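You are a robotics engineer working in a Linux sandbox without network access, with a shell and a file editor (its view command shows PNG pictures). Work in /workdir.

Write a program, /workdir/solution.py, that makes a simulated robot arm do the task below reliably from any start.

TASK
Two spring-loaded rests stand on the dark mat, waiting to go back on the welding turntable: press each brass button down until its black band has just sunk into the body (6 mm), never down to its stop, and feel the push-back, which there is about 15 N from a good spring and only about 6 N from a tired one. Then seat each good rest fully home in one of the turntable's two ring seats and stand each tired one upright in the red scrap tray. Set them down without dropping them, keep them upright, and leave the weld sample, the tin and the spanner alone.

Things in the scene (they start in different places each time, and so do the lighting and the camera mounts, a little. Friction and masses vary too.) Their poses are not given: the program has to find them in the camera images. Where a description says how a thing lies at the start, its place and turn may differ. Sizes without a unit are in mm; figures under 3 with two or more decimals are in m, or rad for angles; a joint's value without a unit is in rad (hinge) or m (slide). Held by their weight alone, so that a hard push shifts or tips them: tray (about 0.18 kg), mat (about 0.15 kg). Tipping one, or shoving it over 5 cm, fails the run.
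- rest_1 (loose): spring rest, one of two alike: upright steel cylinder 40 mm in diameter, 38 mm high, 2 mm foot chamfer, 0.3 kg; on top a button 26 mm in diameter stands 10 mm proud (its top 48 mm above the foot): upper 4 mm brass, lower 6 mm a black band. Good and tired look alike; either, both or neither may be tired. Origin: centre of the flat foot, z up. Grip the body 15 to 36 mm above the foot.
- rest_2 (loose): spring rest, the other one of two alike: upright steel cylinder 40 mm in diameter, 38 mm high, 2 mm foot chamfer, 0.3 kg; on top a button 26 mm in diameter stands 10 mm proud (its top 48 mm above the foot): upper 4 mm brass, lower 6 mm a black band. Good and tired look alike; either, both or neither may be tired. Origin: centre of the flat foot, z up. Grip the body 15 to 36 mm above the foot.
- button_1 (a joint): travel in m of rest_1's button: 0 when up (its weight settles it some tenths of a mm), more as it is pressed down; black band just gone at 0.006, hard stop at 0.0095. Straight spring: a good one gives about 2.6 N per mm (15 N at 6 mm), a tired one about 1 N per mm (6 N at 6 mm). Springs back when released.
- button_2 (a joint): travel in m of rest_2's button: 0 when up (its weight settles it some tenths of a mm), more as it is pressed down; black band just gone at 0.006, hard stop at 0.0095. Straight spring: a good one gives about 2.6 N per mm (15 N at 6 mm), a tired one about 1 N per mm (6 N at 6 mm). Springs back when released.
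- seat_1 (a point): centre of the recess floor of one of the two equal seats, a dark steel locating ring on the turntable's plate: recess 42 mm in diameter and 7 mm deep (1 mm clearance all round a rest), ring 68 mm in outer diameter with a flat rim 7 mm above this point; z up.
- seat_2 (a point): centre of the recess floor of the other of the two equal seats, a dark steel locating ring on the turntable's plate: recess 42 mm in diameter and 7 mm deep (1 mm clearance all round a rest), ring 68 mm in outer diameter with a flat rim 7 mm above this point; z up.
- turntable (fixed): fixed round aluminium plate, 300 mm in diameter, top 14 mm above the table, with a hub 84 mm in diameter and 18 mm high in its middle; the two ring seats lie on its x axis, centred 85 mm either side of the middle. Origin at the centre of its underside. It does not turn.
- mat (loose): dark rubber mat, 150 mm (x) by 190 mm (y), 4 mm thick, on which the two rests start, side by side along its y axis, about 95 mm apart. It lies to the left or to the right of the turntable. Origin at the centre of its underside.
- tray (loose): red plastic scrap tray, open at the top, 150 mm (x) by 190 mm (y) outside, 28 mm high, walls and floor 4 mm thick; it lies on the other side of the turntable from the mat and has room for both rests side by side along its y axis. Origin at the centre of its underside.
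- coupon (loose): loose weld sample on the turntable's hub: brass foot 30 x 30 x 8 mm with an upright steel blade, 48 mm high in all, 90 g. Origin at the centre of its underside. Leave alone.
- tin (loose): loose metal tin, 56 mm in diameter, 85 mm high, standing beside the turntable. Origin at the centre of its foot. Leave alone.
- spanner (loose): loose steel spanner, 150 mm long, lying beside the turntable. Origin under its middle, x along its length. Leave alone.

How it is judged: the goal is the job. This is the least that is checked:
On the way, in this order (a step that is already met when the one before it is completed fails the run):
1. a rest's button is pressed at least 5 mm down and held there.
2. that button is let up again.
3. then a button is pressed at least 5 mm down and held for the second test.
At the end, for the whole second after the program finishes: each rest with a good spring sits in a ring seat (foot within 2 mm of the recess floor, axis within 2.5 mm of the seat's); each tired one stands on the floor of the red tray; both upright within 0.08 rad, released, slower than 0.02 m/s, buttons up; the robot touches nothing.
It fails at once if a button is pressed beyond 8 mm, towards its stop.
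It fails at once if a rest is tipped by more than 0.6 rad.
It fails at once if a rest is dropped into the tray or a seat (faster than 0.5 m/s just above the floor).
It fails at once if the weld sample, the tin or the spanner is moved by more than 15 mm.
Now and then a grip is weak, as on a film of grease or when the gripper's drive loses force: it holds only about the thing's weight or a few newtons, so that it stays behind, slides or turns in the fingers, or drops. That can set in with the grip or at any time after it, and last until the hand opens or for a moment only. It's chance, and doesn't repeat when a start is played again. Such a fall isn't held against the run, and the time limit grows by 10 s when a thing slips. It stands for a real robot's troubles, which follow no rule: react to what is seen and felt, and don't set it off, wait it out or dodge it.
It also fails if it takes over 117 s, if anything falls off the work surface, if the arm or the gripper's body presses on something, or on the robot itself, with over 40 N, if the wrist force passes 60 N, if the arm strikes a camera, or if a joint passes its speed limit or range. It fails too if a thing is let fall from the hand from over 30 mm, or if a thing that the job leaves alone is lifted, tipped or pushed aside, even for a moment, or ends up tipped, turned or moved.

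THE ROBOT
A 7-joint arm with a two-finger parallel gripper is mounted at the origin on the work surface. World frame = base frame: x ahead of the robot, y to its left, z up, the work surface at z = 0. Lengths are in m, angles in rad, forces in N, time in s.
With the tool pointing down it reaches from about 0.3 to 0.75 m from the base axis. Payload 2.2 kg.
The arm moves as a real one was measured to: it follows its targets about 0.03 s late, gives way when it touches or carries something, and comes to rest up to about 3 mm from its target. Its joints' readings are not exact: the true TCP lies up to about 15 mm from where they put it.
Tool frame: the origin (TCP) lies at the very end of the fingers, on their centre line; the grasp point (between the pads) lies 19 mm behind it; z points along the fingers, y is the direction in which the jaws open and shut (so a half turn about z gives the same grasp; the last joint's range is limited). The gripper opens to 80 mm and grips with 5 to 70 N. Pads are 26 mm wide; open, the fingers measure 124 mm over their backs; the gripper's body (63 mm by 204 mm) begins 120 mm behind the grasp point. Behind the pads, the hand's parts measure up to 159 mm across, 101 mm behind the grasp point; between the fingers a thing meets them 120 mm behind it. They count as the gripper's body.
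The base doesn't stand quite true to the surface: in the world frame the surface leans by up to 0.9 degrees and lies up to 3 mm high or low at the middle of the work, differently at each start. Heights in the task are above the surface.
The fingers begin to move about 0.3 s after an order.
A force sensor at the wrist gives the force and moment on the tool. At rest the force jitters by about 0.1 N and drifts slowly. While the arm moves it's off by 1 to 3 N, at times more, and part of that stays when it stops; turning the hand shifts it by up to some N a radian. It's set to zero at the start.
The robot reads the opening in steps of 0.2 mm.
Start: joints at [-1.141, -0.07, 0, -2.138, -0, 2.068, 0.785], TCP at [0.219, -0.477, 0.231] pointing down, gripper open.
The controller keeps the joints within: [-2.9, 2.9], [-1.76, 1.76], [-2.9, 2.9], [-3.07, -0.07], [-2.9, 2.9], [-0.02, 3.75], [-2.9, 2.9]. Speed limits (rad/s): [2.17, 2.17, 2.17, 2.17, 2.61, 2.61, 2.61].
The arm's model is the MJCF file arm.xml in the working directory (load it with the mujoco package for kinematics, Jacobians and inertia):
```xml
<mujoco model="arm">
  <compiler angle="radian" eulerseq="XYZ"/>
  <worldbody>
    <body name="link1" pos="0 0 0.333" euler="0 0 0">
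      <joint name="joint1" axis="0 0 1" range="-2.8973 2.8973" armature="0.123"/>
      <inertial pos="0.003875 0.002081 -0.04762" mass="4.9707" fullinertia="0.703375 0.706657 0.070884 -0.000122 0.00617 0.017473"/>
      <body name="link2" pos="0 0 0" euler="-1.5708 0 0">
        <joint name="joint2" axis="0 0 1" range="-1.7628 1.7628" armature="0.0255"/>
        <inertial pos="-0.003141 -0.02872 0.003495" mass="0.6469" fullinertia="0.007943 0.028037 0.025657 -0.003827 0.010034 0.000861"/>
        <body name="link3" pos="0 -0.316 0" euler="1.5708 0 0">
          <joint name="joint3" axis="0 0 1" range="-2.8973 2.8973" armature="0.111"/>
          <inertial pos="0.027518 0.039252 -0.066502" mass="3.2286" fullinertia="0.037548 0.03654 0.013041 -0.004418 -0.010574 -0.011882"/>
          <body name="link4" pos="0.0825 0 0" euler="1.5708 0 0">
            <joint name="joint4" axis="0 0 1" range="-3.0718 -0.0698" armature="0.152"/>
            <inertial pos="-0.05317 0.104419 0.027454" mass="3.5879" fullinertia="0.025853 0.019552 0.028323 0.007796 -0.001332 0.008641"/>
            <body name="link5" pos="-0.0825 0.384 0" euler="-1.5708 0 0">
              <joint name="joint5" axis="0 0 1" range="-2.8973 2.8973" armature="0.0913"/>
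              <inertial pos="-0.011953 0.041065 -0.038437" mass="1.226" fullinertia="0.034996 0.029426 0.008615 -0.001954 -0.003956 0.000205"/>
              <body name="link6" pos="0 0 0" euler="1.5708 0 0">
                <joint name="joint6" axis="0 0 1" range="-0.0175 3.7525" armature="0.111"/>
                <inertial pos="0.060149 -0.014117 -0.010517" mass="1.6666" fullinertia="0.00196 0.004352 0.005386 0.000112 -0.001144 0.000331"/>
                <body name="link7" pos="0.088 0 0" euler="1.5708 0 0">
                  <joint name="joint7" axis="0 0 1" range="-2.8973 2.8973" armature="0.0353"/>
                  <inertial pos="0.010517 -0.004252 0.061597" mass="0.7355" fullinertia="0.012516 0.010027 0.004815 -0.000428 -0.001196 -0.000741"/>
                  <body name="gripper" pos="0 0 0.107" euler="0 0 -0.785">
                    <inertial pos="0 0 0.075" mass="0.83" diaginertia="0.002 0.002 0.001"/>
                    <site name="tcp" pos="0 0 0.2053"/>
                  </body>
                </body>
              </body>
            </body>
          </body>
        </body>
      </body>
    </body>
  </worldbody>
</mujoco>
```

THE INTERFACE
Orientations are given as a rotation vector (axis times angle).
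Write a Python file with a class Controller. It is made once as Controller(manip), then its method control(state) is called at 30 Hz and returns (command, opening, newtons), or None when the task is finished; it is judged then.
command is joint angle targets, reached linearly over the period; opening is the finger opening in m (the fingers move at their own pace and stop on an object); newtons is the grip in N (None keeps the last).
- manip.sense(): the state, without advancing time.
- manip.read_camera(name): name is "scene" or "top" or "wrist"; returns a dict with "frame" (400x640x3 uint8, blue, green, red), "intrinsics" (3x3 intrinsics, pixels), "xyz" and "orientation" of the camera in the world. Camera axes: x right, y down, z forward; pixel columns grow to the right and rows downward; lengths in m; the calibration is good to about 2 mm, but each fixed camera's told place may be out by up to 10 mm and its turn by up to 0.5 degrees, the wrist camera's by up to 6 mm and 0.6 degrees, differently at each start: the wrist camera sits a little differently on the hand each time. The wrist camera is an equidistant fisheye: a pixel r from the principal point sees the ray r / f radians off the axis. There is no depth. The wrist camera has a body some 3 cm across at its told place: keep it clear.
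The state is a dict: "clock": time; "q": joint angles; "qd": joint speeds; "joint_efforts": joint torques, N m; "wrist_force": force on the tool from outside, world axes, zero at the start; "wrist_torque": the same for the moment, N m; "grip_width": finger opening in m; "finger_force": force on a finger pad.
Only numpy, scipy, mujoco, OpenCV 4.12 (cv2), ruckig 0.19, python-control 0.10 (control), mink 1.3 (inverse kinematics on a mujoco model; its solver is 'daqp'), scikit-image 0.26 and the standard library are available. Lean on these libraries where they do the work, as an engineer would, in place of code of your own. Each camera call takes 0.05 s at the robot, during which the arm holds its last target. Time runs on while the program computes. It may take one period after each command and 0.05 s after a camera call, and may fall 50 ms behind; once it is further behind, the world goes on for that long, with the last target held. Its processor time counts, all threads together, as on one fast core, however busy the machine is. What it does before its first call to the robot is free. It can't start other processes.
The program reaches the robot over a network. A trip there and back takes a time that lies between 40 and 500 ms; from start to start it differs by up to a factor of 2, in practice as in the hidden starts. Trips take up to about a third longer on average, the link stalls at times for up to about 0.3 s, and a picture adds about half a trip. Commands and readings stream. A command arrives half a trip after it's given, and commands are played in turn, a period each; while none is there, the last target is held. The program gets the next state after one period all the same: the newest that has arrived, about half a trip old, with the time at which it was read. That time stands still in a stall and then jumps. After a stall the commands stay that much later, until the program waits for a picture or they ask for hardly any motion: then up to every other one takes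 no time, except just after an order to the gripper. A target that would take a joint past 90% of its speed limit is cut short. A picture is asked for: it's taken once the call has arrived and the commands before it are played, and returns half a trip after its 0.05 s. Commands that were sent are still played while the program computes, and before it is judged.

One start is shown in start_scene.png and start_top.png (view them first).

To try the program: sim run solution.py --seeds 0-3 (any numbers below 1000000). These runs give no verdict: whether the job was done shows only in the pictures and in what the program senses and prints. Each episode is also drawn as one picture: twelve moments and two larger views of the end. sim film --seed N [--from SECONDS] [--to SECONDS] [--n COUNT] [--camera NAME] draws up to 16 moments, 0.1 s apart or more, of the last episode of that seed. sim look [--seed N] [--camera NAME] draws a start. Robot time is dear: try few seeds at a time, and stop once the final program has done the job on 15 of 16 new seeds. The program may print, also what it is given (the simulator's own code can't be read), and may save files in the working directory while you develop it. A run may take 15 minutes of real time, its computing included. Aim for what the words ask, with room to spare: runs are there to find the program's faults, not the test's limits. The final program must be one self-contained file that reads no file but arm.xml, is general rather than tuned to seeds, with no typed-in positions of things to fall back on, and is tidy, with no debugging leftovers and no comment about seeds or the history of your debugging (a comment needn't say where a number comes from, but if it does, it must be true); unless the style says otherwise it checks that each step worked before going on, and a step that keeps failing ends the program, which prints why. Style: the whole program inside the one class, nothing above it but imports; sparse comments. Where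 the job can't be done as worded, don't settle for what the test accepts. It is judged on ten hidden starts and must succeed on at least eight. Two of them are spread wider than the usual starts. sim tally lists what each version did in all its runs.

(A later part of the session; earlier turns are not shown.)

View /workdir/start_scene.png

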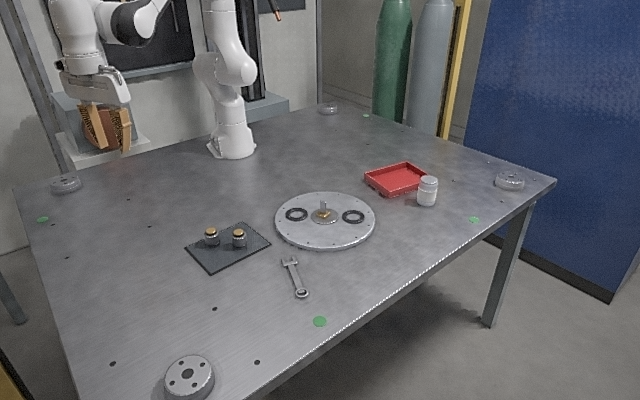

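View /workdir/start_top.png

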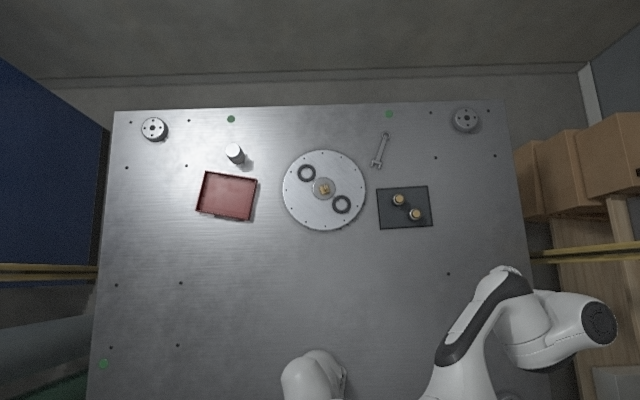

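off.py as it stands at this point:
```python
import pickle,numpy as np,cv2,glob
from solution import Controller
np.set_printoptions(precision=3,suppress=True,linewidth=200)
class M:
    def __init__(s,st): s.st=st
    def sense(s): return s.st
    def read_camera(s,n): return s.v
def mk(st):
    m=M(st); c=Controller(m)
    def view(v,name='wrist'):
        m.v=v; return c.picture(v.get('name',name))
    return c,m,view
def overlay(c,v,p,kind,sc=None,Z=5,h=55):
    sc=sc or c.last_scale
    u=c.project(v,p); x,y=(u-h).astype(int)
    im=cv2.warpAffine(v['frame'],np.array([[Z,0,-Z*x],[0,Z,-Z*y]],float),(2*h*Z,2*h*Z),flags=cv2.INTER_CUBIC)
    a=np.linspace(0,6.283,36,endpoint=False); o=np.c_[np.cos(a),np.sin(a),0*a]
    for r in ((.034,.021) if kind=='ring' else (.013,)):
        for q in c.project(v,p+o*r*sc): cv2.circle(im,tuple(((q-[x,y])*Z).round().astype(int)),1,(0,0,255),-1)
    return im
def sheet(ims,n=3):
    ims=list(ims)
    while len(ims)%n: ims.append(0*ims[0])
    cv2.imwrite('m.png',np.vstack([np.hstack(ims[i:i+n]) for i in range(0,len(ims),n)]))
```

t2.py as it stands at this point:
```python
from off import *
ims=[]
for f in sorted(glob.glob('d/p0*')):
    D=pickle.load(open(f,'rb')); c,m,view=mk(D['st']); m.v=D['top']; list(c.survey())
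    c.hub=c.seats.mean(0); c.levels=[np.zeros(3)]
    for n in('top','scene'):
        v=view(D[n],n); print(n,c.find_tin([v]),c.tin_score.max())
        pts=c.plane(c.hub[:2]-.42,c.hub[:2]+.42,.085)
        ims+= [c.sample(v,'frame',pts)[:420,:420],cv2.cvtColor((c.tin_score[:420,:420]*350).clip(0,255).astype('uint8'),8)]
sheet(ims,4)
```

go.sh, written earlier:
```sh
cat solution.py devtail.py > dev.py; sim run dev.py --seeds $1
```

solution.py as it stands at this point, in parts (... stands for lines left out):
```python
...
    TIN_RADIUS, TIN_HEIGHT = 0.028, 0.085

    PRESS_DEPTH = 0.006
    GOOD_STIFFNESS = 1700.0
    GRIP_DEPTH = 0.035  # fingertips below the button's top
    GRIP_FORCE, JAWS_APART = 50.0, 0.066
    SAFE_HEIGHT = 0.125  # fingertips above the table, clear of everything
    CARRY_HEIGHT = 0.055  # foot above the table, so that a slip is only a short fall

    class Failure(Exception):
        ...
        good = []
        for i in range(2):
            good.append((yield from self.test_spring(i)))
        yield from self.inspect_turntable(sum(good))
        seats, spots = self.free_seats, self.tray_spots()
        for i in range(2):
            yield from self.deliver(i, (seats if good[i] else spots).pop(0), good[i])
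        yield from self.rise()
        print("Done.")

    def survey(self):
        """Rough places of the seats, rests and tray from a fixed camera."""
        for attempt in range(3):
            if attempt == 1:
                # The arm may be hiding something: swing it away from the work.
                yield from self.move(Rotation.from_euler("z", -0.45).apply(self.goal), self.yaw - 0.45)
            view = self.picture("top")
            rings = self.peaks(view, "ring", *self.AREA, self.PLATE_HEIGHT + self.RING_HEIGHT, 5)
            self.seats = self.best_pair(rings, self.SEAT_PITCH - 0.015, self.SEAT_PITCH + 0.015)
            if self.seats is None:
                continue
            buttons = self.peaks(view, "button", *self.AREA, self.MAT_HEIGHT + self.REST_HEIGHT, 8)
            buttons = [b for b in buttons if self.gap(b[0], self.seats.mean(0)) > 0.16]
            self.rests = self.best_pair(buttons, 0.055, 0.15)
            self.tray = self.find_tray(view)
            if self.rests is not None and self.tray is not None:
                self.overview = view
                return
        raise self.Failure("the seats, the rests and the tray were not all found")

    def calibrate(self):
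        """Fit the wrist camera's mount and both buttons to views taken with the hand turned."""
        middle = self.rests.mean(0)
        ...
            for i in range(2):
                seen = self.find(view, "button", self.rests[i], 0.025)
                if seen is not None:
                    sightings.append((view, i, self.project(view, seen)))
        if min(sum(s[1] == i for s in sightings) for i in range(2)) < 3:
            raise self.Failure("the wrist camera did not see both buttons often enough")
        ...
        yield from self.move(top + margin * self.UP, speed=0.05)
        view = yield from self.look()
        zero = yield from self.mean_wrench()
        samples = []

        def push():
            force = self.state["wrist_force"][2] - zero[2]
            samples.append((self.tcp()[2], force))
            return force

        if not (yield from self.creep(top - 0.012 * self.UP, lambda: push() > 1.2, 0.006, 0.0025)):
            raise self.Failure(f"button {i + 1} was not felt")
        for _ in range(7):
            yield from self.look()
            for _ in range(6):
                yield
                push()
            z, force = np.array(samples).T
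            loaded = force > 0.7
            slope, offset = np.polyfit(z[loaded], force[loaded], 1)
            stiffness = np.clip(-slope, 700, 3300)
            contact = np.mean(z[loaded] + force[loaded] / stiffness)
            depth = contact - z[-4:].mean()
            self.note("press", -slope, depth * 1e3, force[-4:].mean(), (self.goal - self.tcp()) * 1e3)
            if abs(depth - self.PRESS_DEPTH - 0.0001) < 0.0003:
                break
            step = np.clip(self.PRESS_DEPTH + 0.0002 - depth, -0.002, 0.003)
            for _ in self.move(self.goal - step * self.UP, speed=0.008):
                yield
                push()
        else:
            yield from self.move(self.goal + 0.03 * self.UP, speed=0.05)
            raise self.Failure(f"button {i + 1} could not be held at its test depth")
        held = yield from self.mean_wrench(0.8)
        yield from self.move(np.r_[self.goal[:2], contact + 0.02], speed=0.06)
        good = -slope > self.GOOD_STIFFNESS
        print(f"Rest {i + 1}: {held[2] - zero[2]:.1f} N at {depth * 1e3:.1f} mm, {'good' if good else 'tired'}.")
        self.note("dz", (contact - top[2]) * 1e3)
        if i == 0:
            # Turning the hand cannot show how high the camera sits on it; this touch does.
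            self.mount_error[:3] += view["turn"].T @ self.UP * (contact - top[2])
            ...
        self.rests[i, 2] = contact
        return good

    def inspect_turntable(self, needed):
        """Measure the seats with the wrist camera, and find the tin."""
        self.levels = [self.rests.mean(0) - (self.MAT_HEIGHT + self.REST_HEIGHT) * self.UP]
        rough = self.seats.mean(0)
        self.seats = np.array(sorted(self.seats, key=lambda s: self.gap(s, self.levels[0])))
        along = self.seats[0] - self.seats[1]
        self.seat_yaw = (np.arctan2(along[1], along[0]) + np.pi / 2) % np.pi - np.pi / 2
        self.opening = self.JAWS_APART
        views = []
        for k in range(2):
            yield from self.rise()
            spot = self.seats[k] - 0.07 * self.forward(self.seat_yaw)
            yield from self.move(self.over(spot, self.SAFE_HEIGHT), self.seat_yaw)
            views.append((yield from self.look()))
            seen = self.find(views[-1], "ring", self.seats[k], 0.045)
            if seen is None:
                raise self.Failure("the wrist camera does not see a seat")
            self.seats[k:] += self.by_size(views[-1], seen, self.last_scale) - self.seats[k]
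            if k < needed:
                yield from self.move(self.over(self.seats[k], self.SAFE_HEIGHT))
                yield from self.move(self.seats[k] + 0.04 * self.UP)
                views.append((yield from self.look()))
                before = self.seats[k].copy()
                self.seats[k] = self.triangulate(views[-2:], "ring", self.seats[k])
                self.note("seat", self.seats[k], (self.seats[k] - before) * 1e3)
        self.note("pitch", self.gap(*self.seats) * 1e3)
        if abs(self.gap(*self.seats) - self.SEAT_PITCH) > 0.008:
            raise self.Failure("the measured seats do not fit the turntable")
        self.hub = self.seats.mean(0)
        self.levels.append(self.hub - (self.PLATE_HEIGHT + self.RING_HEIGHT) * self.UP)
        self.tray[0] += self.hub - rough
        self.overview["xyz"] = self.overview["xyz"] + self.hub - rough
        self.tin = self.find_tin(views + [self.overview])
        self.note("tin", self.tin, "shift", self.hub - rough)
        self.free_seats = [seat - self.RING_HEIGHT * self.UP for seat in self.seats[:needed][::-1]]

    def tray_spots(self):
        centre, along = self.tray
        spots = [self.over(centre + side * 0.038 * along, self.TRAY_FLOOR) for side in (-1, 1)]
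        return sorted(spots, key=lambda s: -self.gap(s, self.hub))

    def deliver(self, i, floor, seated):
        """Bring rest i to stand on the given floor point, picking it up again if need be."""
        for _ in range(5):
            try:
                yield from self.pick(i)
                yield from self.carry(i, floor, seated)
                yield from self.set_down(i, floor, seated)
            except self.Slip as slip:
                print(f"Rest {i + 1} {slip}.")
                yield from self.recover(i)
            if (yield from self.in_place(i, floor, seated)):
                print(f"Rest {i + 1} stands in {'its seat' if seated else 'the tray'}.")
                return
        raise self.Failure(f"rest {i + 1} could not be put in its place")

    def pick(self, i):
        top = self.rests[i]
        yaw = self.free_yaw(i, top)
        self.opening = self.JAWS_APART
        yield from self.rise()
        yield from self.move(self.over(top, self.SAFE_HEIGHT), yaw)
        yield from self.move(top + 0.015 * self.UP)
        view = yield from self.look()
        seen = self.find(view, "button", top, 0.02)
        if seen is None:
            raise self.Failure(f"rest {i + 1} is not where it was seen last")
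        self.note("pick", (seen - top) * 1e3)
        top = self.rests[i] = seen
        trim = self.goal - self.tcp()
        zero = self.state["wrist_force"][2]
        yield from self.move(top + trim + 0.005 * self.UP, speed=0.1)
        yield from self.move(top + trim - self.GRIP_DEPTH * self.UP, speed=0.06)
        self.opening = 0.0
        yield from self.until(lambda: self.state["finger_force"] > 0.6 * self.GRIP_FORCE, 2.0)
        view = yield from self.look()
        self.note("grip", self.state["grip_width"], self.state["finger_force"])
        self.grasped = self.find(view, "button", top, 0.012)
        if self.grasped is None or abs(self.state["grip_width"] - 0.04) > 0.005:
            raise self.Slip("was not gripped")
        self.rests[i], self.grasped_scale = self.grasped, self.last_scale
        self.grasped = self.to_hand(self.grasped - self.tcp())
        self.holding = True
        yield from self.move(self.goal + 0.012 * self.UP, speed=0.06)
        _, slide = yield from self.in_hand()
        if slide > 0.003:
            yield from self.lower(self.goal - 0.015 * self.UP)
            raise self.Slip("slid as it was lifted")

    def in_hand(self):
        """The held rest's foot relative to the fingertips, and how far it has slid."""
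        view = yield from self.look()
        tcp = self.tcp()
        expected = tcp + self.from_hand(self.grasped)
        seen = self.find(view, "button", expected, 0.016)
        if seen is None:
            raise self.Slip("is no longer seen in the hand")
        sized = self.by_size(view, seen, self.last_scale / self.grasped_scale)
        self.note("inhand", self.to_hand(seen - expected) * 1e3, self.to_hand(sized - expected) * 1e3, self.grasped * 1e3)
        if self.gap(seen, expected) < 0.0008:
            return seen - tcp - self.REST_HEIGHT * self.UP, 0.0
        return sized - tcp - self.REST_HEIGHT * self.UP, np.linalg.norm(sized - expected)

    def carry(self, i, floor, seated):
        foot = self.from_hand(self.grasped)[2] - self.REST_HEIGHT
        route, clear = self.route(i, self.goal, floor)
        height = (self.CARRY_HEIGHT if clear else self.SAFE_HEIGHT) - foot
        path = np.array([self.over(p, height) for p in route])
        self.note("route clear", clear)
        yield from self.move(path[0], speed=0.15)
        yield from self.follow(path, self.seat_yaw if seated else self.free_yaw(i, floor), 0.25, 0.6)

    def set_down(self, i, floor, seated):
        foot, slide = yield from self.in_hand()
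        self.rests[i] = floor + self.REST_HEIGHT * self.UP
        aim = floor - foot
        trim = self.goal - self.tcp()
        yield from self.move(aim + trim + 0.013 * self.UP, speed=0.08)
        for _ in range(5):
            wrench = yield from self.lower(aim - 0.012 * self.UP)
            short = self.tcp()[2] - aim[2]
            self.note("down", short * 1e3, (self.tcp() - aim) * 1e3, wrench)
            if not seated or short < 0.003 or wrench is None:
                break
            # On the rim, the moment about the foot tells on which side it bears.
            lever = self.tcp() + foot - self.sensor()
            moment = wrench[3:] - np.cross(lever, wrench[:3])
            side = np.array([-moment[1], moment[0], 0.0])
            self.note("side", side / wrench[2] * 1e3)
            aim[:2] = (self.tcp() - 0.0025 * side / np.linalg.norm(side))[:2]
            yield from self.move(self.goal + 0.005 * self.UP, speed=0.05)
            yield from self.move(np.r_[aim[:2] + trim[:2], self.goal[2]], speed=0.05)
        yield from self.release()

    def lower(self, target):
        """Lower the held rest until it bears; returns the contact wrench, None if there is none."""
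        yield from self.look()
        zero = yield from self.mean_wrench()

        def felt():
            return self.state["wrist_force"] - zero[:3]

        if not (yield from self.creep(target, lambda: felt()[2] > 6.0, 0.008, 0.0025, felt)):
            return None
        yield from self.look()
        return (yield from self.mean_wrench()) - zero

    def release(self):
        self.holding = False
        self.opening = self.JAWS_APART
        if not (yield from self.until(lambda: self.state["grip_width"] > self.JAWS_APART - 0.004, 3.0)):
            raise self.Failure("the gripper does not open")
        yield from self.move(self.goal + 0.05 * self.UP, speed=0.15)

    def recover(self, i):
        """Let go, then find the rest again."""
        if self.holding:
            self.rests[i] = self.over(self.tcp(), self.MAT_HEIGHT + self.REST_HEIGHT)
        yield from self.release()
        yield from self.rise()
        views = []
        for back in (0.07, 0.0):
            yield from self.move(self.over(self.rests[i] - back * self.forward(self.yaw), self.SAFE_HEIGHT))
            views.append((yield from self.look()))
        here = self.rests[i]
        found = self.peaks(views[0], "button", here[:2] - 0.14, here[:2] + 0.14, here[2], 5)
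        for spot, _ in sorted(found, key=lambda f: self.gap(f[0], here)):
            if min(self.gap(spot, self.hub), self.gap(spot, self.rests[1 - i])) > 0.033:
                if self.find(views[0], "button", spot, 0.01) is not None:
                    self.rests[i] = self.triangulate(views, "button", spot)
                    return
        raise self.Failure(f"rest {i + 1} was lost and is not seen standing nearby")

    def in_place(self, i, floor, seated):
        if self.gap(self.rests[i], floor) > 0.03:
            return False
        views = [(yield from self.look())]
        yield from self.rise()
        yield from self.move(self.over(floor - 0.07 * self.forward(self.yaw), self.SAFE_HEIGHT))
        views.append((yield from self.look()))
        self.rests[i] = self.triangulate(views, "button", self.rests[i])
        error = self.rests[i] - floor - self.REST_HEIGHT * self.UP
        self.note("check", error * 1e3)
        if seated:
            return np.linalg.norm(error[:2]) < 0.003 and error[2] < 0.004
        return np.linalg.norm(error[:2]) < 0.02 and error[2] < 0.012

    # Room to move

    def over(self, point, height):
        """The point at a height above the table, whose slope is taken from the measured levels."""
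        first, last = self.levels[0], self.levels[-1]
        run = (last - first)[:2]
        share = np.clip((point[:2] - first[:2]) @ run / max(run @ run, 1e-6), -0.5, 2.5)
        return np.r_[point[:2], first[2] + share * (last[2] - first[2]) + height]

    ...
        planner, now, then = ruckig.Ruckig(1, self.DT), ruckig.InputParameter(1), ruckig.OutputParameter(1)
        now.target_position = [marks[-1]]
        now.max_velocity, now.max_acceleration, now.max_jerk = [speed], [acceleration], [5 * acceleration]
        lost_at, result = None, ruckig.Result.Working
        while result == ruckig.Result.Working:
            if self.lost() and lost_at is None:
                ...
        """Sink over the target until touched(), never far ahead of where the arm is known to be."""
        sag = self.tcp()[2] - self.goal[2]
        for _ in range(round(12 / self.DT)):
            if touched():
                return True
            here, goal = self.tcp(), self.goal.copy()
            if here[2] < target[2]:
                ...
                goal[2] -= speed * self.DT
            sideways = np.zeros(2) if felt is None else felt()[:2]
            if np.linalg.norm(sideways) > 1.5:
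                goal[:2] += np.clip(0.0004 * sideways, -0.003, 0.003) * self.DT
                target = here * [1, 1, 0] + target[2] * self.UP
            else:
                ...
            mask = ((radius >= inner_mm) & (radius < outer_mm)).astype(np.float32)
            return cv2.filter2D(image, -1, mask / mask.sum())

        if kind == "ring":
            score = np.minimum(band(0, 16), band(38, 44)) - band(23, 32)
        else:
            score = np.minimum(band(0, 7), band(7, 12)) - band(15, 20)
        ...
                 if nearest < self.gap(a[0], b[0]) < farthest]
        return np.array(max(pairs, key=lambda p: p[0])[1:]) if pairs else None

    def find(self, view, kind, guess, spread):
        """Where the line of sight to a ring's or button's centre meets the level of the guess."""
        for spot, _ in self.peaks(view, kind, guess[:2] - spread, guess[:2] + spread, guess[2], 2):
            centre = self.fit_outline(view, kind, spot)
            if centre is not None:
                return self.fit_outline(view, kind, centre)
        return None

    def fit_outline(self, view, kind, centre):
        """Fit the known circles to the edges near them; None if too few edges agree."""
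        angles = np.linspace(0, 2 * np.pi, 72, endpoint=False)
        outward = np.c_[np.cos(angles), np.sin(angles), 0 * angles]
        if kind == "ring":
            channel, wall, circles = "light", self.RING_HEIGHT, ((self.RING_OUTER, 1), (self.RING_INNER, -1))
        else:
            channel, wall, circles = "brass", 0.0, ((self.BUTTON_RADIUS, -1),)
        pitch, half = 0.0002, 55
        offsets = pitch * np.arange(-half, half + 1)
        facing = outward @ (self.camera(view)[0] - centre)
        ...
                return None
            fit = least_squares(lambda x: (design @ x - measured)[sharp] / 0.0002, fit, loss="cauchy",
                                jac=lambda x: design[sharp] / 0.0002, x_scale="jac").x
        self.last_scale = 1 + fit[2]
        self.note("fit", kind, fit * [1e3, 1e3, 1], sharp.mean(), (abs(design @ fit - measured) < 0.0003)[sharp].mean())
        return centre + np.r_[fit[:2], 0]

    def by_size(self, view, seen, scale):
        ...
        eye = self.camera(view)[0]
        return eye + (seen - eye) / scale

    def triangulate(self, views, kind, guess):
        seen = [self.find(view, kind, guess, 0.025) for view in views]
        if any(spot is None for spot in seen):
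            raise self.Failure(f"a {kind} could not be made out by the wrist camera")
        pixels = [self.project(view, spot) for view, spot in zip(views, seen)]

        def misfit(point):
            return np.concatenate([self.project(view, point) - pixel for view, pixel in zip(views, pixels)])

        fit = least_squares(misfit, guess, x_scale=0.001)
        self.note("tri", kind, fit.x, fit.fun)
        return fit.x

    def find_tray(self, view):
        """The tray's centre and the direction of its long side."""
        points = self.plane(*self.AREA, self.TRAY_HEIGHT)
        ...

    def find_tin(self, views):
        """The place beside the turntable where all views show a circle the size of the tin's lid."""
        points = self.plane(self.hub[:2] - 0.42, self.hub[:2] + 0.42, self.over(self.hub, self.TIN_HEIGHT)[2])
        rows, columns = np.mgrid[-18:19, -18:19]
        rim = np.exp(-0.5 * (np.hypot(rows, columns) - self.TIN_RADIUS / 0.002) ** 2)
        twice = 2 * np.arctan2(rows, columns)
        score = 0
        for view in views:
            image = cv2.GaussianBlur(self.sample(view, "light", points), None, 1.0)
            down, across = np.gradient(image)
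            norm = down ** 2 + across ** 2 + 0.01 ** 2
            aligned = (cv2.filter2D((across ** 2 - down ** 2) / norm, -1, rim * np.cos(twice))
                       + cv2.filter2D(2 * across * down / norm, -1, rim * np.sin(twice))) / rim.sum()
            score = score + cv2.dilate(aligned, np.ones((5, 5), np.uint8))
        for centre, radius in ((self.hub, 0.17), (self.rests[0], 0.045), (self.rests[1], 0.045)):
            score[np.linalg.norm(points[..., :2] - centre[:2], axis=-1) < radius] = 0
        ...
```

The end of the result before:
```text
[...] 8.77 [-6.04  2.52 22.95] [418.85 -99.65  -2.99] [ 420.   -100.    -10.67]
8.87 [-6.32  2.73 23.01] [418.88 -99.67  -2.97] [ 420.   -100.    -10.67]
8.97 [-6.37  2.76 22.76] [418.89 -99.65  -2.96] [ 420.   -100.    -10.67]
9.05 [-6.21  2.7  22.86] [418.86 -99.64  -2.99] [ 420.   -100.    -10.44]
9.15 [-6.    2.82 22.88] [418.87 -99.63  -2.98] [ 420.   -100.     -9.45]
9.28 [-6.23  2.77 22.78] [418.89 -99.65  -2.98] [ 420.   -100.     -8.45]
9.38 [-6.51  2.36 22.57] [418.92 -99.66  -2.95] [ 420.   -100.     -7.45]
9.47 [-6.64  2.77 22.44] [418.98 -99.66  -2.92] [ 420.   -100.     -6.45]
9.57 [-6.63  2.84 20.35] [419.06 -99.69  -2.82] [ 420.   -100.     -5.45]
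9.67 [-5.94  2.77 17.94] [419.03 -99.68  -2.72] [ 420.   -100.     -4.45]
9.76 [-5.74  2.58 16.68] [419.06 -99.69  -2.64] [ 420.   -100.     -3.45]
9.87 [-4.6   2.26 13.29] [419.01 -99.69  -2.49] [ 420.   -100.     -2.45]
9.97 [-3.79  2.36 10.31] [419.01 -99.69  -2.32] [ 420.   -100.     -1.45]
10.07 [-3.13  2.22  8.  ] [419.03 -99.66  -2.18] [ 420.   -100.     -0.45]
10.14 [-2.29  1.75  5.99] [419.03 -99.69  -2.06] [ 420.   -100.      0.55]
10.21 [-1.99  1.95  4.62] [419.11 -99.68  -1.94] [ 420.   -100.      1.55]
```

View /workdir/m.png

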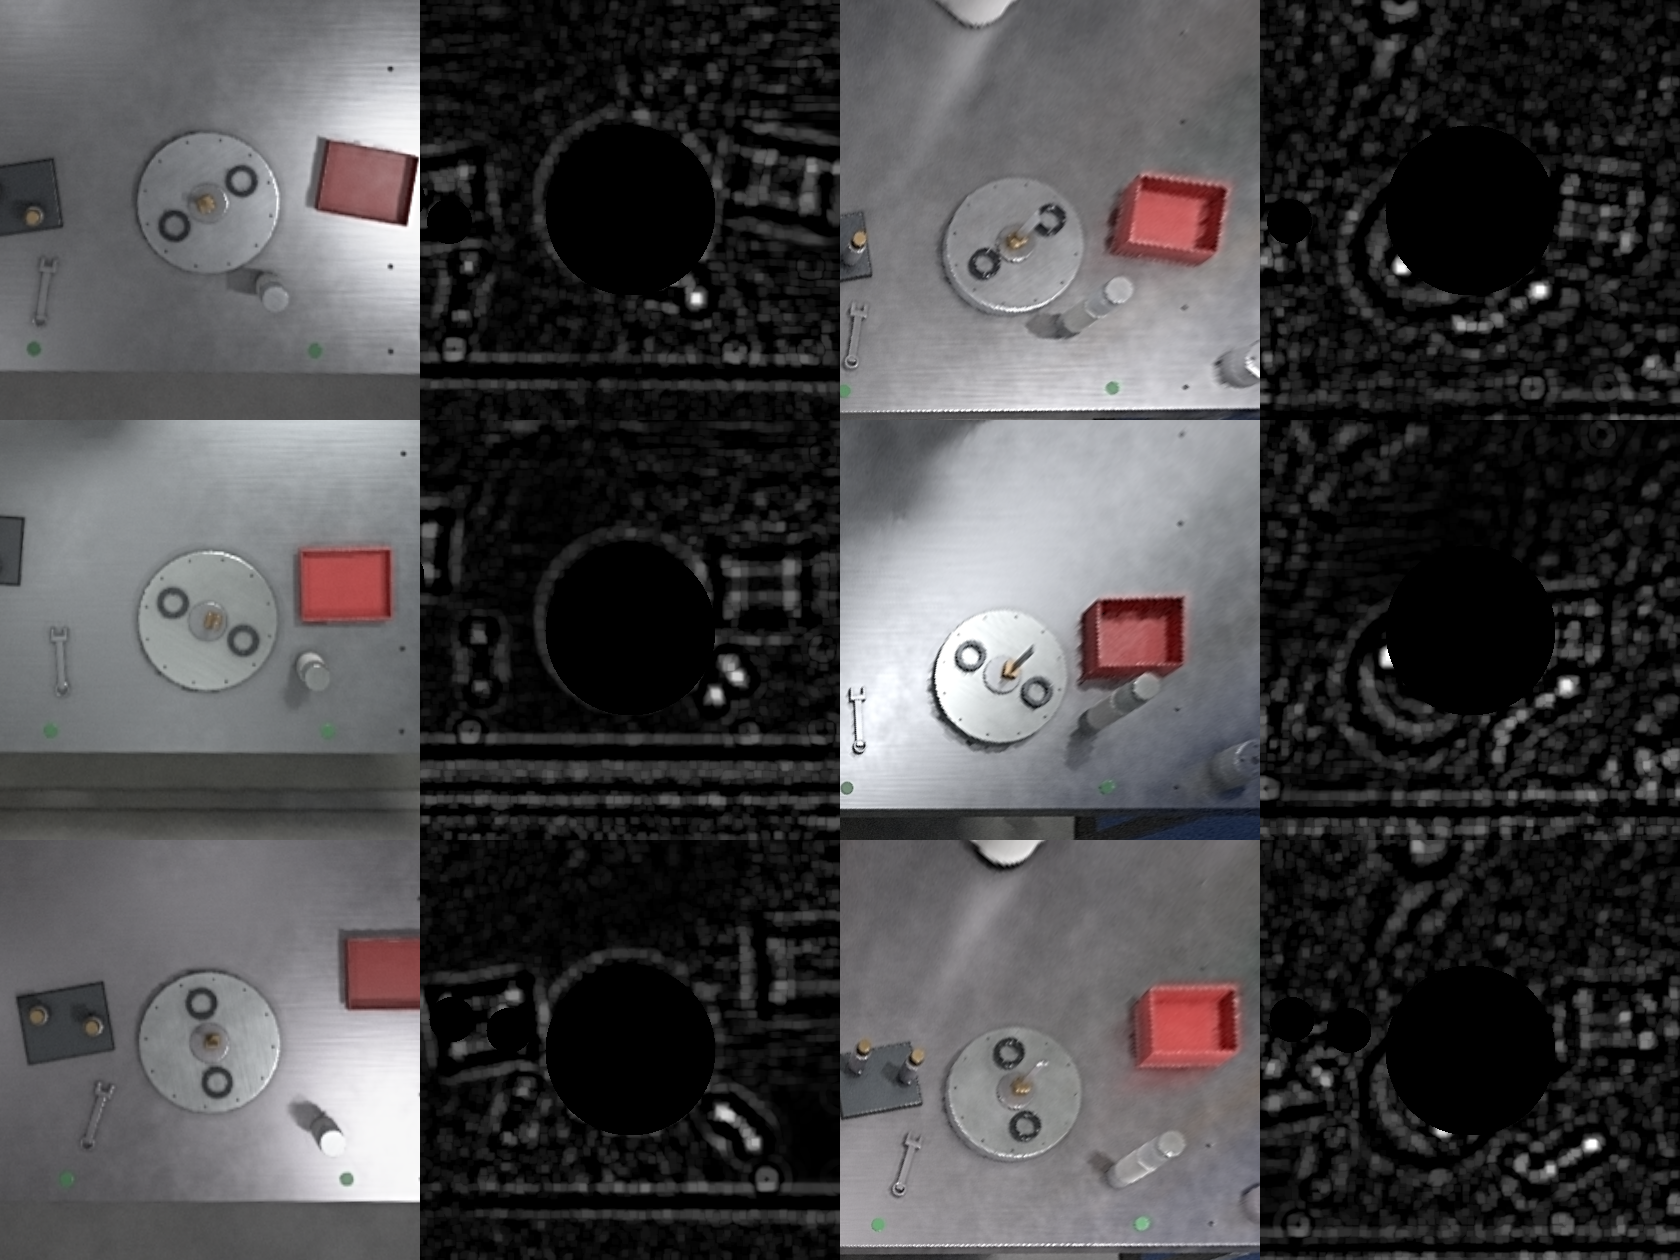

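```bash
cd /workdir; python - <<'E'
import pickle,numpy as np
np.set_printoptions(precision=4,suppress=True,linewidth=200)
L=pickle.load(open('/workdir/d/r_table.pkl','rb'))[0]
W=lambda a,b:np.mean([np.r_[l[0]['wrist_force'],l[0]['wrist_torque']] for l in L if a<l[0]['clock']<b],0)
w=W(8.4,9)-W(6.5,7.1); print(w, 'arm z from y-moment',w[4]/w[0], -w[3]/w[1])
L=pickle.load(open('/workdir/d/r_3295_263.pkl','rb'))[0]
for a,b in (((18.3,19),(12,13.5)),((28,28.8),(22,23.3)),((42.3,42.8),(40.5,41)),((56,60),(50.2,50.7))):
    w=W(*a)-W(*b); print(w,w[4]/w[0], -w[3]/w[1])
E
python - <<'E'
s=open('/workdir/solution.py').read()
def between(a,b,new):
    global s
    i=s.index(a); j=s.index(b,i); s=s[:i]+new+s[j:]
def rep(a,b):
    global s
    assert a in s,a
    s=s.replace(a,b)
rep("    GOOD_STIFFNESS = 1700.0\n","    GOOD_SPRING = 1700.0  # N/m, between a tired and a good one\n    TIP_STIFFNESS, ARM_STIFFNESS = 18000.0, 3200.0  # N/m; the joint readings show only the arm's give\n")
rep("CARRY_HEIGHT = 0.055","CARRY_HEIGHT = 0.062")
between("    def survey(self):","    def calibrate",'''    def survey(self):
        """Rough places of everything from the fixed cameras."""
        for attempt in range(3):
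            if attempt == 1:
                # The arm may be hiding something: swing it away from the work.
                yield from self.move(Rotation.from_euler("z", -0.45).apply(self.goal), self.yaw - 0.45)
            top = self.picture("top")
            self.seats = self.find_seats(top)
            if self.seats is None:
                continue
            self.hub = self.seats.mean(0)
            buttons = self.peaks(top, "button", *self.AREA, self.MAT_HEIGHT + self.REST_HEIGHT, 8)
            self.rests = self.best_pair([b for b in buttons if self.gap(b[0], self.hub) > 0.16], 0.055, 0.15)
            self.tray = self.find_tray(top)
            if self.rests is not None and self.tray is not None:
                self.tin = self.find_tin([top, self.picture("scene")])
                return
        raise self.Failure("the seats, the rests and the tray were not all found")

''')
between("        samples = []\n","        self.note(\"dz\"",'''        samples = []

        def push():
            force = self.state["wrist_force"] - zero[:3]
            samples.append(np.r_[force, self.tcp()[2] + force[2] / self.TIP_STIFFNESS])
            return force[2]

        if not (yield from self.creep(top - 0.012 * self.UP, lambda: push() > 1.3, 0.007, 0.003)):
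            raise self.Failure(f"button {i + 1} was not felt")
        for attempt in range(8):
            yield from self.look()
            for _ in range(5):
                yield
                push()
            force, z = np.array([s[2:] for s in samples if s[2] > 0.6]).T
            spring = np.clip(-np.polyfit(z, force, 1)[0], 700, 3500)
            contact = np.mean(z + force / spring)
            now = np.mean(samples[-5:], axis=0)
            depth = contact - now[3]
            self.note("press", spring, depth * 1e3, now[:3], (self.goal - self.tcp()) * 1e3)
            if attempt > 0 and -0.0002 < depth - self.PRESS_DEPTH < 0.0005:
                break
            step = (self.PRESS_DEPTH + 0.0002 - depth) * (1 + spring / self.ARM_STIFFNESS)
            step = np.clip(step, -0.002, 0.006 if attempt else 0.003)
            # Giving way sideways keeps the push along the button's axis.
            for _ in self.move(self.goal + np.r_[now[:2] / self.ARM_STIFFNESS, -step], speed=0.01):
                yield
                push()
        else:
            yield from self.move(self.goal + 0.03 * self.UP, speed=0.05)
            raise self.Failure(f"button {i + 1} could not be held at its test depth")
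        held = (yield from self.mean_wrench(0.8))[2] - zero[2]
        yield from self.move(np.r_[top[:2], contact + 0.02], speed=0.06)
        good = held / depth > self.GOOD_SPRING
        print(f"Rest {i + 1}: {held:.1f} N at {depth * 1e3:.1f} mm, {'good' if good else 'tired'}.")
''')
between("    def inspect_turntable","    def tray_spots",'''    def inspect_turntable(self, needed):
        """Find both seats with the wrist camera, and measure the needed ones closely."""
        self.levels = [self.rests.mean(0) - (self.MAT_HEIGHT + self.REST_HEIGHT) * self.UP]
        self.seats = np.array(sorted(self.seats, key=lambda s: self.gap(s, self.levels[0])))
        along = self.seats[0] - self.seats[1]
        self.seat_yaw = (np.arctan2(along[1], along[0]) + np.pi / 2) % np.pi - np.pi / 2
        self.opening = self.JAWS_APART
        for k in range(max(needed, 1)):
            yield from self.rise()
            yield from self.move(self.over(self.seats[k], self.SAFE_HEIGHT), self.seat_yaw)
            view = yield from self.look()
            seen, scale = self.require(view, "ring", self.seats[k], 0.045)
            self.seats[k:] += self.by_size(view, seen, scale) - self.seats[k]
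            if k < needed:
                yield from self.measure_seat(k)
        shift = self.seats.mean(0) - self.hub
        self.note("pitch", self.gap(*self.seats) * 1e3, "tin", self.tin, "shift", shift)
        if abs(self.gap(*self.seats) - self.SEAT_PITCH) > 0.015:
            raise self.Failure("the measured seats do not fit the turntable")
        self.hub, self.tin, self.tray[0] = self.hub + shift, self.tin + shift, self.tray[0] + shift
        self.levels.append(self.hub - (self.PLATE_HEIGHT + self.RING_HEIGHT) * self.UP)
        return [seat - self.RING_HEIGHT * self.UP for seat in self.seats[:needed][::-1]]

    def measure_seat(self, k):
        """A close picture gives the line of sight to a seat, and touching its rim the height."""
        seat = self.seats[k].copy()
        yield from self.move(seat + 0.035 * self.UP)
        view = yield from self.look()
        self.opening = self.RING_INNER + self.RING_OUTER - 0.002
        yield from self.move(seat + 0.016 * self.UP, speed=0.08)
        wrench = yield from self.lower(seat - 0.02 * self.UP, 2.5)
        if wrench is None:
            raise self.Failure("a seat's rim was not felt")
        seat[2] = self.tcp()[2] + wrench[2] / self.TIP_STIFFNESS
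        self.opening = self.JAWS_APART
        seen, scale = self.require(view, "ring", seat, 0.015)
        self.note("seat", seen, (seen - self.seats[k]) * 1e3, scale, wrench)
        self.seats[k:] += seen - self.seats[k]

''')
rep('''        yield from self.inspect_turntable(sum(good))
        seats, spots = self.free_seats, self.tray_spots()
''','''        seats = yield from self.inspect_turntable(sum(good))
        spots = self.tray_spots()
''')
between("    def deliver(","    # Room to move",'''    def deliver(self, i, floor, seated):
        """Bring rest i to stand on the given floor point, picking it up again if need be."""
        for _ in range(5):
            try:
                yield from self.pick(i)
                yield from self.carry(i, floor, seated)
                yield from self.set_down(i, floor, seated)
                if (yield from self.in_place(i, floor, seated)):
                    print(f"Rest {i + 1} stands in {'its seat' if seated else 'the tray'}.")
                    return
                print(f"Rest {i + 1} is not in its place.")
            except self.Slip as slip:
                print(f"Rest {i + 1} {slip}.")
                yield from self.release()
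                if not slip.moved:
                    continue
            yield from self.find_again(i)
        raise self.Failure(f"rest {i + 1} could not be put in its place")

    def pick(self, i):
        top = self.rests[i]
        if self.gap(self.goal, top) > 0.01:
            yield from self.rise()
            yield from self.move(self.over(top, self.SAFE_HEIGHT), self.free_yaw(i, top))
        yield from self.move(top + 0.012 * self.UP)
        view = yield from self.look()
        top = self.rests[i] = self.require(view, "button", top, 0.02)[0]
        trim = self.goal - self.tcp()
        yield from self.move(top + trim + 0.003 * self.UP, speed=0.1)
        yield from self.move(top + trim - self.GRIP_DEPTH * self.UP, speed=0.08)
        self.opening = 0.0
        firm = yield from self.until(lambda: self.state["finger_force"] > 0.6 * self.GRIP_FORCE, 1.8)
        view = yield from self.look()
        self.note("grip", self.state["grip_width"], self.state["finger_force"])
        if not firm or abs(self.state["grip_width"] - 0.038) > 0.005:
            raise self.Slip("was not gripped firmly")
        self.rests[i], self.held_scale = self.require(view, "button", top, 0.012)
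        self.held_top = self.to_hand(self.rests[i] - self.tcp())
        self.holding = True
        start = self.goal
        yield from self.move(start + 0.012 * self.UP, speed=0.06)
        if (yield from self.in_hand(i))[1] > 0.003:
            yield from self.lower(start - 0.003 * self.UP, 5.0)
            raise self.Slip("slid as it was lifted")

    def in_hand(self, i):
        """The held rest's foot relative to the fingertips, and how far it has slid."""
        view = yield from self.look()
        self.check_hold()
        tcp = self.tcp()
        expected = tcp + self.from_hand(self.held_top)
        seen, scale = self.require(view, "button", expected, 0.016)
        eye = self.camera(view)[0]
        sight = seen - eye
        # A rest that has moved in the picture is taken to have slid along the fingers.
        ahead = self.forward(self.yaw)
        slid = eye + sight * ((expected - eye) @ ahead) / (sight @ ahead)
        self.note("inhand", self.to_hand(seen - expected) * 1e3, "slid", self.to_hand(slid - expected) * 1e3,
                  "size", self.to_hand(self.by_size(view, seen, scale / self.held_scale) - expected) * 1e3, self.held_top * 1e3)
        top = seen if self.gap(seen, expected) < 0.0008 else slid
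        return top - tcp - self.REST_HEIGHT * self.UP, abs(top[2] - expected[2])

    def carry(self, i, floor, seated):
        route, clear = self.route(i, self.goal, floor)
        height = (self.CARRY_HEIGHT if clear else self.SAFE_HEIGHT) + self.REST_HEIGHT - self.held_top[2]
        path = np.array([self.over(p, height) for p in route])
        self.note("route clear", clear)
        yield from self.move(path[0], speed=0.15)
        yield from self.follow(path, self.seat_yaw if seated else self.free_yaw(i, floor), 0.28, 0.6)

    def set_down(self, i, floor, seated):
        foot, _ = yield from self.in_hand(i)
        aim = floor - foot
        trim = self.goal - self.tcp()
        yield from self.move(aim + trim + (0.012 if seated else 0.018) * self.UP, speed=0.08)
        for retries in (3, 2, 1, 0):
            wrench = yield from self.lower(aim - 0.02 * self.UP, 9.0 if seated else 5.0)
            if wrench is None:
                raise self.Slip("was not felt to land")
            short = self.tcp()[2] - aim[2]
            self.note("down", (self.tcp() - aim) * 1e3, wrench)
            if not seated or short < 0.0025 or not retries:
                break
            # On the rim, the moment about the foot tells on which side it bears.
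            moment = wrench[3:] - np.cross(self.tcp() + foot - self.sensor(), wrench[:3])
            side = np.array([-moment[1], moment[0], 0.0])
            self.note("side", side / wrench[2] * 1e3)
            aim[:2] = (self.tcp() - 0.0025 * side / np.linalg.norm(side))[:2]
            yield from self.move(self.tcp() + trim + 0.004 * self.UP, speed=0.05)
            yield from self.move(np.r_[aim[:2] + trim[:2], self.goal[2]], speed=0.05)
        self.rests[i] = self.tcp() + foot + self.REST_HEIGHT * self.UP
        yield from self.move(self.goal + (wrench[:3] - 4.0 * self.UP) / self.ARM_STIFFNESS, speed=0.03)
        yield from self.release()

    def lower(self, target, newtons):
        """Sink until something bears; returns the contact wrench, or None if nothing does."""
        yield from self.look()
        zero = yield from self.mean_wrench(0.15)

        def felt():
            return self.state["wrist_force"] - zero[:3]

        if not (yield from self.creep(target, lambda: felt()[2] > newtons, 0.012, 0.003 + newtons / 1600, felt)):
            return None
        yield from self.look()
        return (yield from self.mean_wrench(0.1)) - zero

    def release(self):
        self.holding = False
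        self.opening = self.JAWS_APART
        if not (yield from self.until(lambda: self.state["grip_width"] > self.JAWS_APART - 0.004, 3.0)):
            raise self.Failure("the gripper does not open")
        yield from self.move(self.goal + 0.05 * self.UP, speed=0.2)

    def look_down_on(self, point):
        yield from self.rise()
        yield from self.move(self.over(point - 0.07 * self.forward(self.yaw), self.SAFE_HEIGHT))
        return (yield from self.look())

    def in_place(self, i, floor, seated):
        view = yield from self.look_down_on(floor)
        button = self.find(view, "button", self.rests[i], 0.02)
        if button is None:
            return False
        if not seated:
            self.note("check", (button[0] - self.rests[i]) * 1e3, (self.rests[i] - floor) * 1e3)
            return self.gap(button[0], self.rests[i]) < 0.008
        rim = self.fit_outline(view, "rim", floor + self.RING_HEIGHT * self.UP)
        self.note("check", (button[0] - floor) * 1e3, button[1], rim and ((rim[0] - floor) * 1e3, rim[1]))
        return rim is not None and self.gap(button[0], rim[0]) < 0.0022

    def find_again(self, i):
        """Look for rest i around the place where it left the hand."""
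        here = self.over(self.goal, self.PLATE_HEIGHT / 2 + self.REST_HEIGHT)
        view = yield from self.look_down_on(here)
        found = self.peaks(view, "button", here[:2] - 0.16, here[:2] + 0.16, here[2], 5)
        for spot, _ in sorted(found, key=lambda f: self.gap(f[0], here)):
            if min(self.gap(spot, self.hub), self.gap(spot, self.rests[1 - i])) < 0.033:
                continue
            if self.find(view, "button", spot, 0.01) is not None:
                yield from self.move(self.over(spot + 0.03 * self.forward(self.yaw), self.SAFE_HEIGHT))
                self.rests[i] = self.triangulate([view, (yield from self.look())], spot)
                return
        raise self.Failure(f"rest {i + 1} was lost and is not seen standing nearby")

''')
rep("                if not slip.moved:\n                    continue\n","")
rep("-0.5, 2.5)","0, 1)")
between("        lost_at, result = None","    def creep",'''        result = ruckig.Result.Working
        while result == ruckig.Result.Working:
            if self.lost():
                now.control_interface = ruckig.ControlInterface.Velocity
                now.max_acceleration, now.max_jerk = [1.5], [10.0]
            result = planner.update(now, then)
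            then.pass_to_input(now)
            pose = [np.interp(then.new_position[0], marks, column) for column in poses.T]
            self.aim(pose[:3], pose[3])
            yield
        self.check_hold()

''')
rep("            if touched():\n","            self.check_hold()\n            if touched():\n")
rep('''< 0.033

    def until''','''< 0.018

    def check_hold(self):
        if self.lost():
            raise self.Slip("fell from the hand")

    def until''')
rep("np.clip(0.0004 * sideways, -0.003, 0.003) * self.DT","1.2 * sideways / self.ARM_STIFFNESS * self.DT")
rep("sightings.append((view, i, self.project(view, seen)))","sightings.append((view, i, self.project(view, seen[0])))")
between("    def find(self","    def fit_outline",'''    def find(self, view, kind, guess, spread):
        """A ring or button near the guess: its centre if on the guess's level, and its size there."""
        for spot, _ in self.peaks(view, kind, guess[:2] - spread, guess[:2] + spread, guess[2], 2):
            first = self.fit_outline(view, kind, spot)
            if first is not None:
                return self.fit_outline(view, kind, first[0])
        return None

    def require(self, view, kind, guess, spread):
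        found = self.find(view, kind, guess, spread)
        if found is None:
            raise self.Failure(f"the wrist camera does not see the {kind} where it should be")
        return found

''')
between('        if kind == "ring":\n            channel',"        pitch, half",'''        channel, wall, circles = {
            "ring": ("light", self.RING_HEIGHT, [(self.RING_OUTER, 1), (self.RING_INNER, -1)]),
            "rim": ("light", self.RING_HEIGHT, [(self.RING_OUTER, 1)]),
            "button": ("brass", 0.0, [(self.BUTTON_RADIUS, -1)]),
        }[kind]
''')
rep("        self.last_scale = 1 + fit[2]\n","")
rep("        return centre + np.r_[fit[:2], 0]","        return centre + np.r_[fit[:2], 0], 1 + fit[2]")
between("    def triangulate","\n        def misfit(point)",'''    def triangulate(self, views, guess):
        pixels = [self.project(view, self.require(view, "button", guess, 0.025)[0]) for view in views]
''')
rep('self.note("tri", kind, fit.x, fit.fun)','self.note("triang", fit.x, fit.fun)')
rep("    def find_tray",'''    def find_seats(self, view):
        rings = self.peaks(view, "ring", *self.AREA, self.PLATE_HEIGHT + self.RING_HEIGHT, 5)
        return self.best_pair(rings, self.SEAT_PITCH - 0.015, self.SEAT_PITCH + 0.015)

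    def find_tray''')
rep("self.over(self.hub, self.TIN_HEIGHT)[2])","self.TIN_HEIGHT)")
rep('''            image = cv2.GaussianBlur(self.sample(view, "light", points), None, 1.0)
''','''            seats = self.find_seats(view)
            shift = 0 if seats is None else seats.mean(0) - self.hub
            image = cv2.GaussianBlur(self.sample(view, "light", points + shift), None, 1.0)
''')
rep("score = score + cv2.dilate(aligned, np.ones((5, 5), np.uint8))","score = score * cv2.dilate(aligned.clip(0.1), np.ones((7, 7), np.uint8))")
rep("        score = 0\n","        score = 1\n")
open('/workdir/solution.py','w').write(s)
E
cat > t2.py <<'E'
from off import *
for f in sorted(glob.glob('d/p0*')):
    D=pickle.load(open(f,'rb')); c,m,view=mk(D['st']); m.read_camera=lambda n:D[n]; list(c.survey()); print(c.tin,c.tin_score.max())
E
python t2.py; sh go.sh 2-3
```

```text
[-6.7294  1.3775 22.8314  0.454   2.0753  0.0025] arm z from y-moment -0.3083904760967065 -0.3295829707903955
[-1.0317  0.9974  5.2836  0.3063  0.3026  0.0039] -0.2933046408161344 -0.3070688153036935
[-1.3569  0.67    5.3242  0.2526  0.4162  0.0012] -0.30670313984740166 -0.3769623827347554
[ 0.3233 -0.172  -2.2758 -0.0202  0.0161  0.0042] 0.04992247983013898 -0.11751486577476934
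[-0.4837 -1.2323  5.1365 -0.4078  0.2602  0.0222] -0.5379252496006138 -0.33093932320723746
[0.764 0.202 0.085] 0.524137388690131
[0.735 0.266 0.085] 0.40729912253214134
[0.784 0.243 0.085] 0.3865176626539902
seed 2: ran (79.6 s, 0.42 s of it while the program computed)
  peaks (forces smoothed over 0.04 s; joint_speed as a share of its limit): {'wrist_N': 14.42, 'joint_speed': 0.65}
  printed:
    8.9 P5 calib [ 0.551 -4.692 -0.793 -0.57  -8.734 -0.965] [[ 0.555 -0.391  0.049]
     [ 0.601 -0.302  0.051]] [ 0.201  0.231  0.041  0.122 -0.794 -0.127 -0.134  0.319 -0.189  0.067 -0.098  0.242  0.786 -0.35   0.015 -0.542  0.184 -1.564 -0.264 -0.114 -1.747 -0.193]
    14.7 P7 press 2293.665 1.258 [-0.387  0.474  2.881] [-0.011 -1.197 -1.544]
    15.9 P8 press 2301.610 2.472 [-0.889  0.898  5.704] [-0.103 -1.014 -3.167]
    17.3 P9 press 2333.248 4.936 [-1.769  1.511 11.536] [-0.385 -0.788 -6.34 ]
    18.3 P10 press 2344.091 5.803 [-1.669  1.523 13.712] [-0.817 -0.34  -7.542]
    Rest 1: 13.7 N at 5.8 mm, good.
    19.9 P10 dz -6.311
    24.0 P12 press 2235.416 1.365 [-0.826  0.441  3.051] [ 0.668 -0.822 -1.507]
    25.1 P13 press 2261.373 2.595 [-1.346  0.765  5.889] [ 0.424 -0.629 -3.092]
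    26.4 P14 press 2290.370 5.023 [-2.189  1.173 11.365] [ 0.004 -0.405 -6.357]
    27.5 P15 press 2309.445 5.839 [-2.099  1.227 13.517] [-0.575 -0.078 -7.428]
    Rest 2: 13.5 N at 5.8 mm, good.
    29.1 P15 dz -0.338
    35.5 P19 seat [ 0.631 -0.011  0.016] [ 1.599 -3.48  13.361] 0.951 [-1.934  0.199  7.103  0.093  0.51   0.002]
    41.8 P23 seat [0.538 0.131 0.018] [ 1.348 -3.709 12.282] 0.951 [-1.752 -0.5    6.319 -0.175  0.532  0.011]
    41.8 P23 pitch 169.907 tin [0.764 0.202 0.085] shift [-0.01  -0.012 -0.004]
    48.3 P25 grip 0.037 50.000
    49.3 P26 inhand [-0.09  -0.103  0.   ] slid [ 0.    -0.119  0.174] size [-0.084 -0.104  0.011] [ 0.952 -0.55  35.039]
    49.3 P26 route clear True
    53.5 P27 inhand [0.108 0.061 0.   ] slid [ 0.     0.081 -0.211] size [0.368 0.012 0.509] [ 0.952 -0.55  35.039]
    57.2 P29 down [ 0.37  -0.436 -0.257] [-3.693 -2.387 16.952 -0.64   1.03   0.025]
    61.0 P30 check [-1.143  2.358 47.743] 0.965 (array([-1.301,  1.542,  7.   ]), np.float64(0.9517810128884454))
    Rest 1 stands in its seat.
    66.7 P32 grip 0.037 50.000
    67.6 P33 inhand [0.015 0.068 0.   ] slid [ 0.     0.071 -0.029] size [-0.08   0.085 -0.184] [ 1.51  -0.585 35.163]
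    67.6 P33 route clear True
    70.7 P34 inhand [0.098 0.1   0.   ] slid [ 0.     0.117 -0.192] size [-1.36   0.36  -2.844] [ 1.51  -0.585 35.163]
    74.4 P36 down [ 0.092 -0.412 -0.194] [-2.833 -1.009 14.961 -0.302  0.887  0.013]
    78.1 P37 check [-1.731  2.511 47.806] 0.953 (array([-1.482,  1.712,  7.   ]), np.float64(0.9461434992705652))
    Rest 2 stands in its seat.
    Done.
    file d/r_3262_249.pkl
seed 3: ran (79.28 s, 0.38 s of it while the program computed)
  peaks (forces smoothed over 0.04 s; joint_speed as a share of its limit): {'wrist_N': 14.04, 'joint_speed': 0.67}
  printed:
    9.5 P5 calib [ 1.239 -0.576 -0.23   0.924 -2.475 -0.549] [[ 0.537 -0.357  0.051]
     [ 0.56  -0.247  0.05 ]] [ 0.067  0.395  0.108  0.143 -0.307 -0.339 -0.185 -0.007 -0.322  0.036 -0.093  0.281  0.744 -0.209  0.013 -0.335  0.413 -0.192 -0.077  0.185 -0.495 -0.11 ]
    16.7 P7 press 972.833 2.407 [-0.277  0.258  2.351] [-0.009 -0.922 -1.294]
    17.9 P8 press 946.262 4.476 [-0.434  0.637  4.182] [-0.099 -0.856 -2.21 ]
    19.1 P9 press 944.361 5.914 [-0.561  0.862  5.526] [-0.218 -0.685 -2.928]
    Rest 1: 5.6 N at 5.9 mm, tired.
    20.6 P9 dz -7.645
    24.9 P11 press 2086.559 1.440 [-0.873  0.441  3.002] [ 0.738 -0.527 -1.655]
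    26.1 P12 press 2133.820 2.751 [-1.391  0.58   5.891] [ 0.436 -0.353 -3.16 ]
    27.6 P13 press 2270.604 5.100 [-2.283  1.153 11.739] [ 0.02  -0.147 -6.132]
    28.8 P14 press 2311.970 5.828 [-2.12   1.017 13.576] [-0.624  0.13  -7.166]
    Rest 2: 13.7 N at 5.8 mm, good.
    30.4 P14 dz 1.881
    37.6 P18 seat [ 0.521 -0.019  0.014] [ 2.852 -0.208  9.486] 0.960 [-2.754  0.337  8.966  0.045  0.806 -0.011]
    37.6 P18 pitch 171.406 tin [0.784 0.243 0.085] shift [-0.001 -0.001 -0.007]
    44.2 P20 grip 0.037 50.000
    45.4 P21 inhand [-0.091 -0.067  0.   ] slid [ 0.    -0.084  0.184] size [-0.106 -0.064 -0.031] [ 1.053 -1.3   35.076]
    45.4 P21 route clear True
    50.7 P22 inhand [-0.067 -0.155  0.   ] slid [-0.    -0.168  0.137] size [-0.983  0.026 -1.881] [ 1.053 -1.3   35.076]
    54.9 P24 down [-0.295 -0.146  0.548] [-1.729 -1.413  8.023 -0.463  0.46  -0.02 ]
    58.9 P25 check [-2.934 -1.013  0.   ] [-0.295 -0.146 48.548]
    Rest 1 stands in the tray.
    65.3 P27 grip 0.037 50.000
    66.4 P28 inhand [-0.151 -0.019  0.   ] slid [ 0.    -0.048  0.308] size [-0.557  0.058 -0.824] [ 1.198 -1.325 35.171]
    66.4 P28 route clear True
    69.6 P29 inhand [0.082 0.317 0.   ] slid [-0.     0.333 -0.169] size [-0.45   0.422 -1.095] [ 1.198 -1.325 35.171]
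    73.8 P31 down [ 0.796  0.041 -0.193] [-3.35   0.088 16.857 -0.081  0.973 -0.017]
    77.8 P32 check [-2.033  0.271 47.807] 0.964 (array([-1.652,  0.654,  7.   ]), np.float64(0.9604116077634334))
    Rest 2 stands in its seat.
    Done.
    file d/r_3238_340.pkl
seed 2 drawn, picture: /workdir/pics/film_8_2.png
seed 3 drawn, picture: /workdir/pics/film_8_3.png
2 run
```

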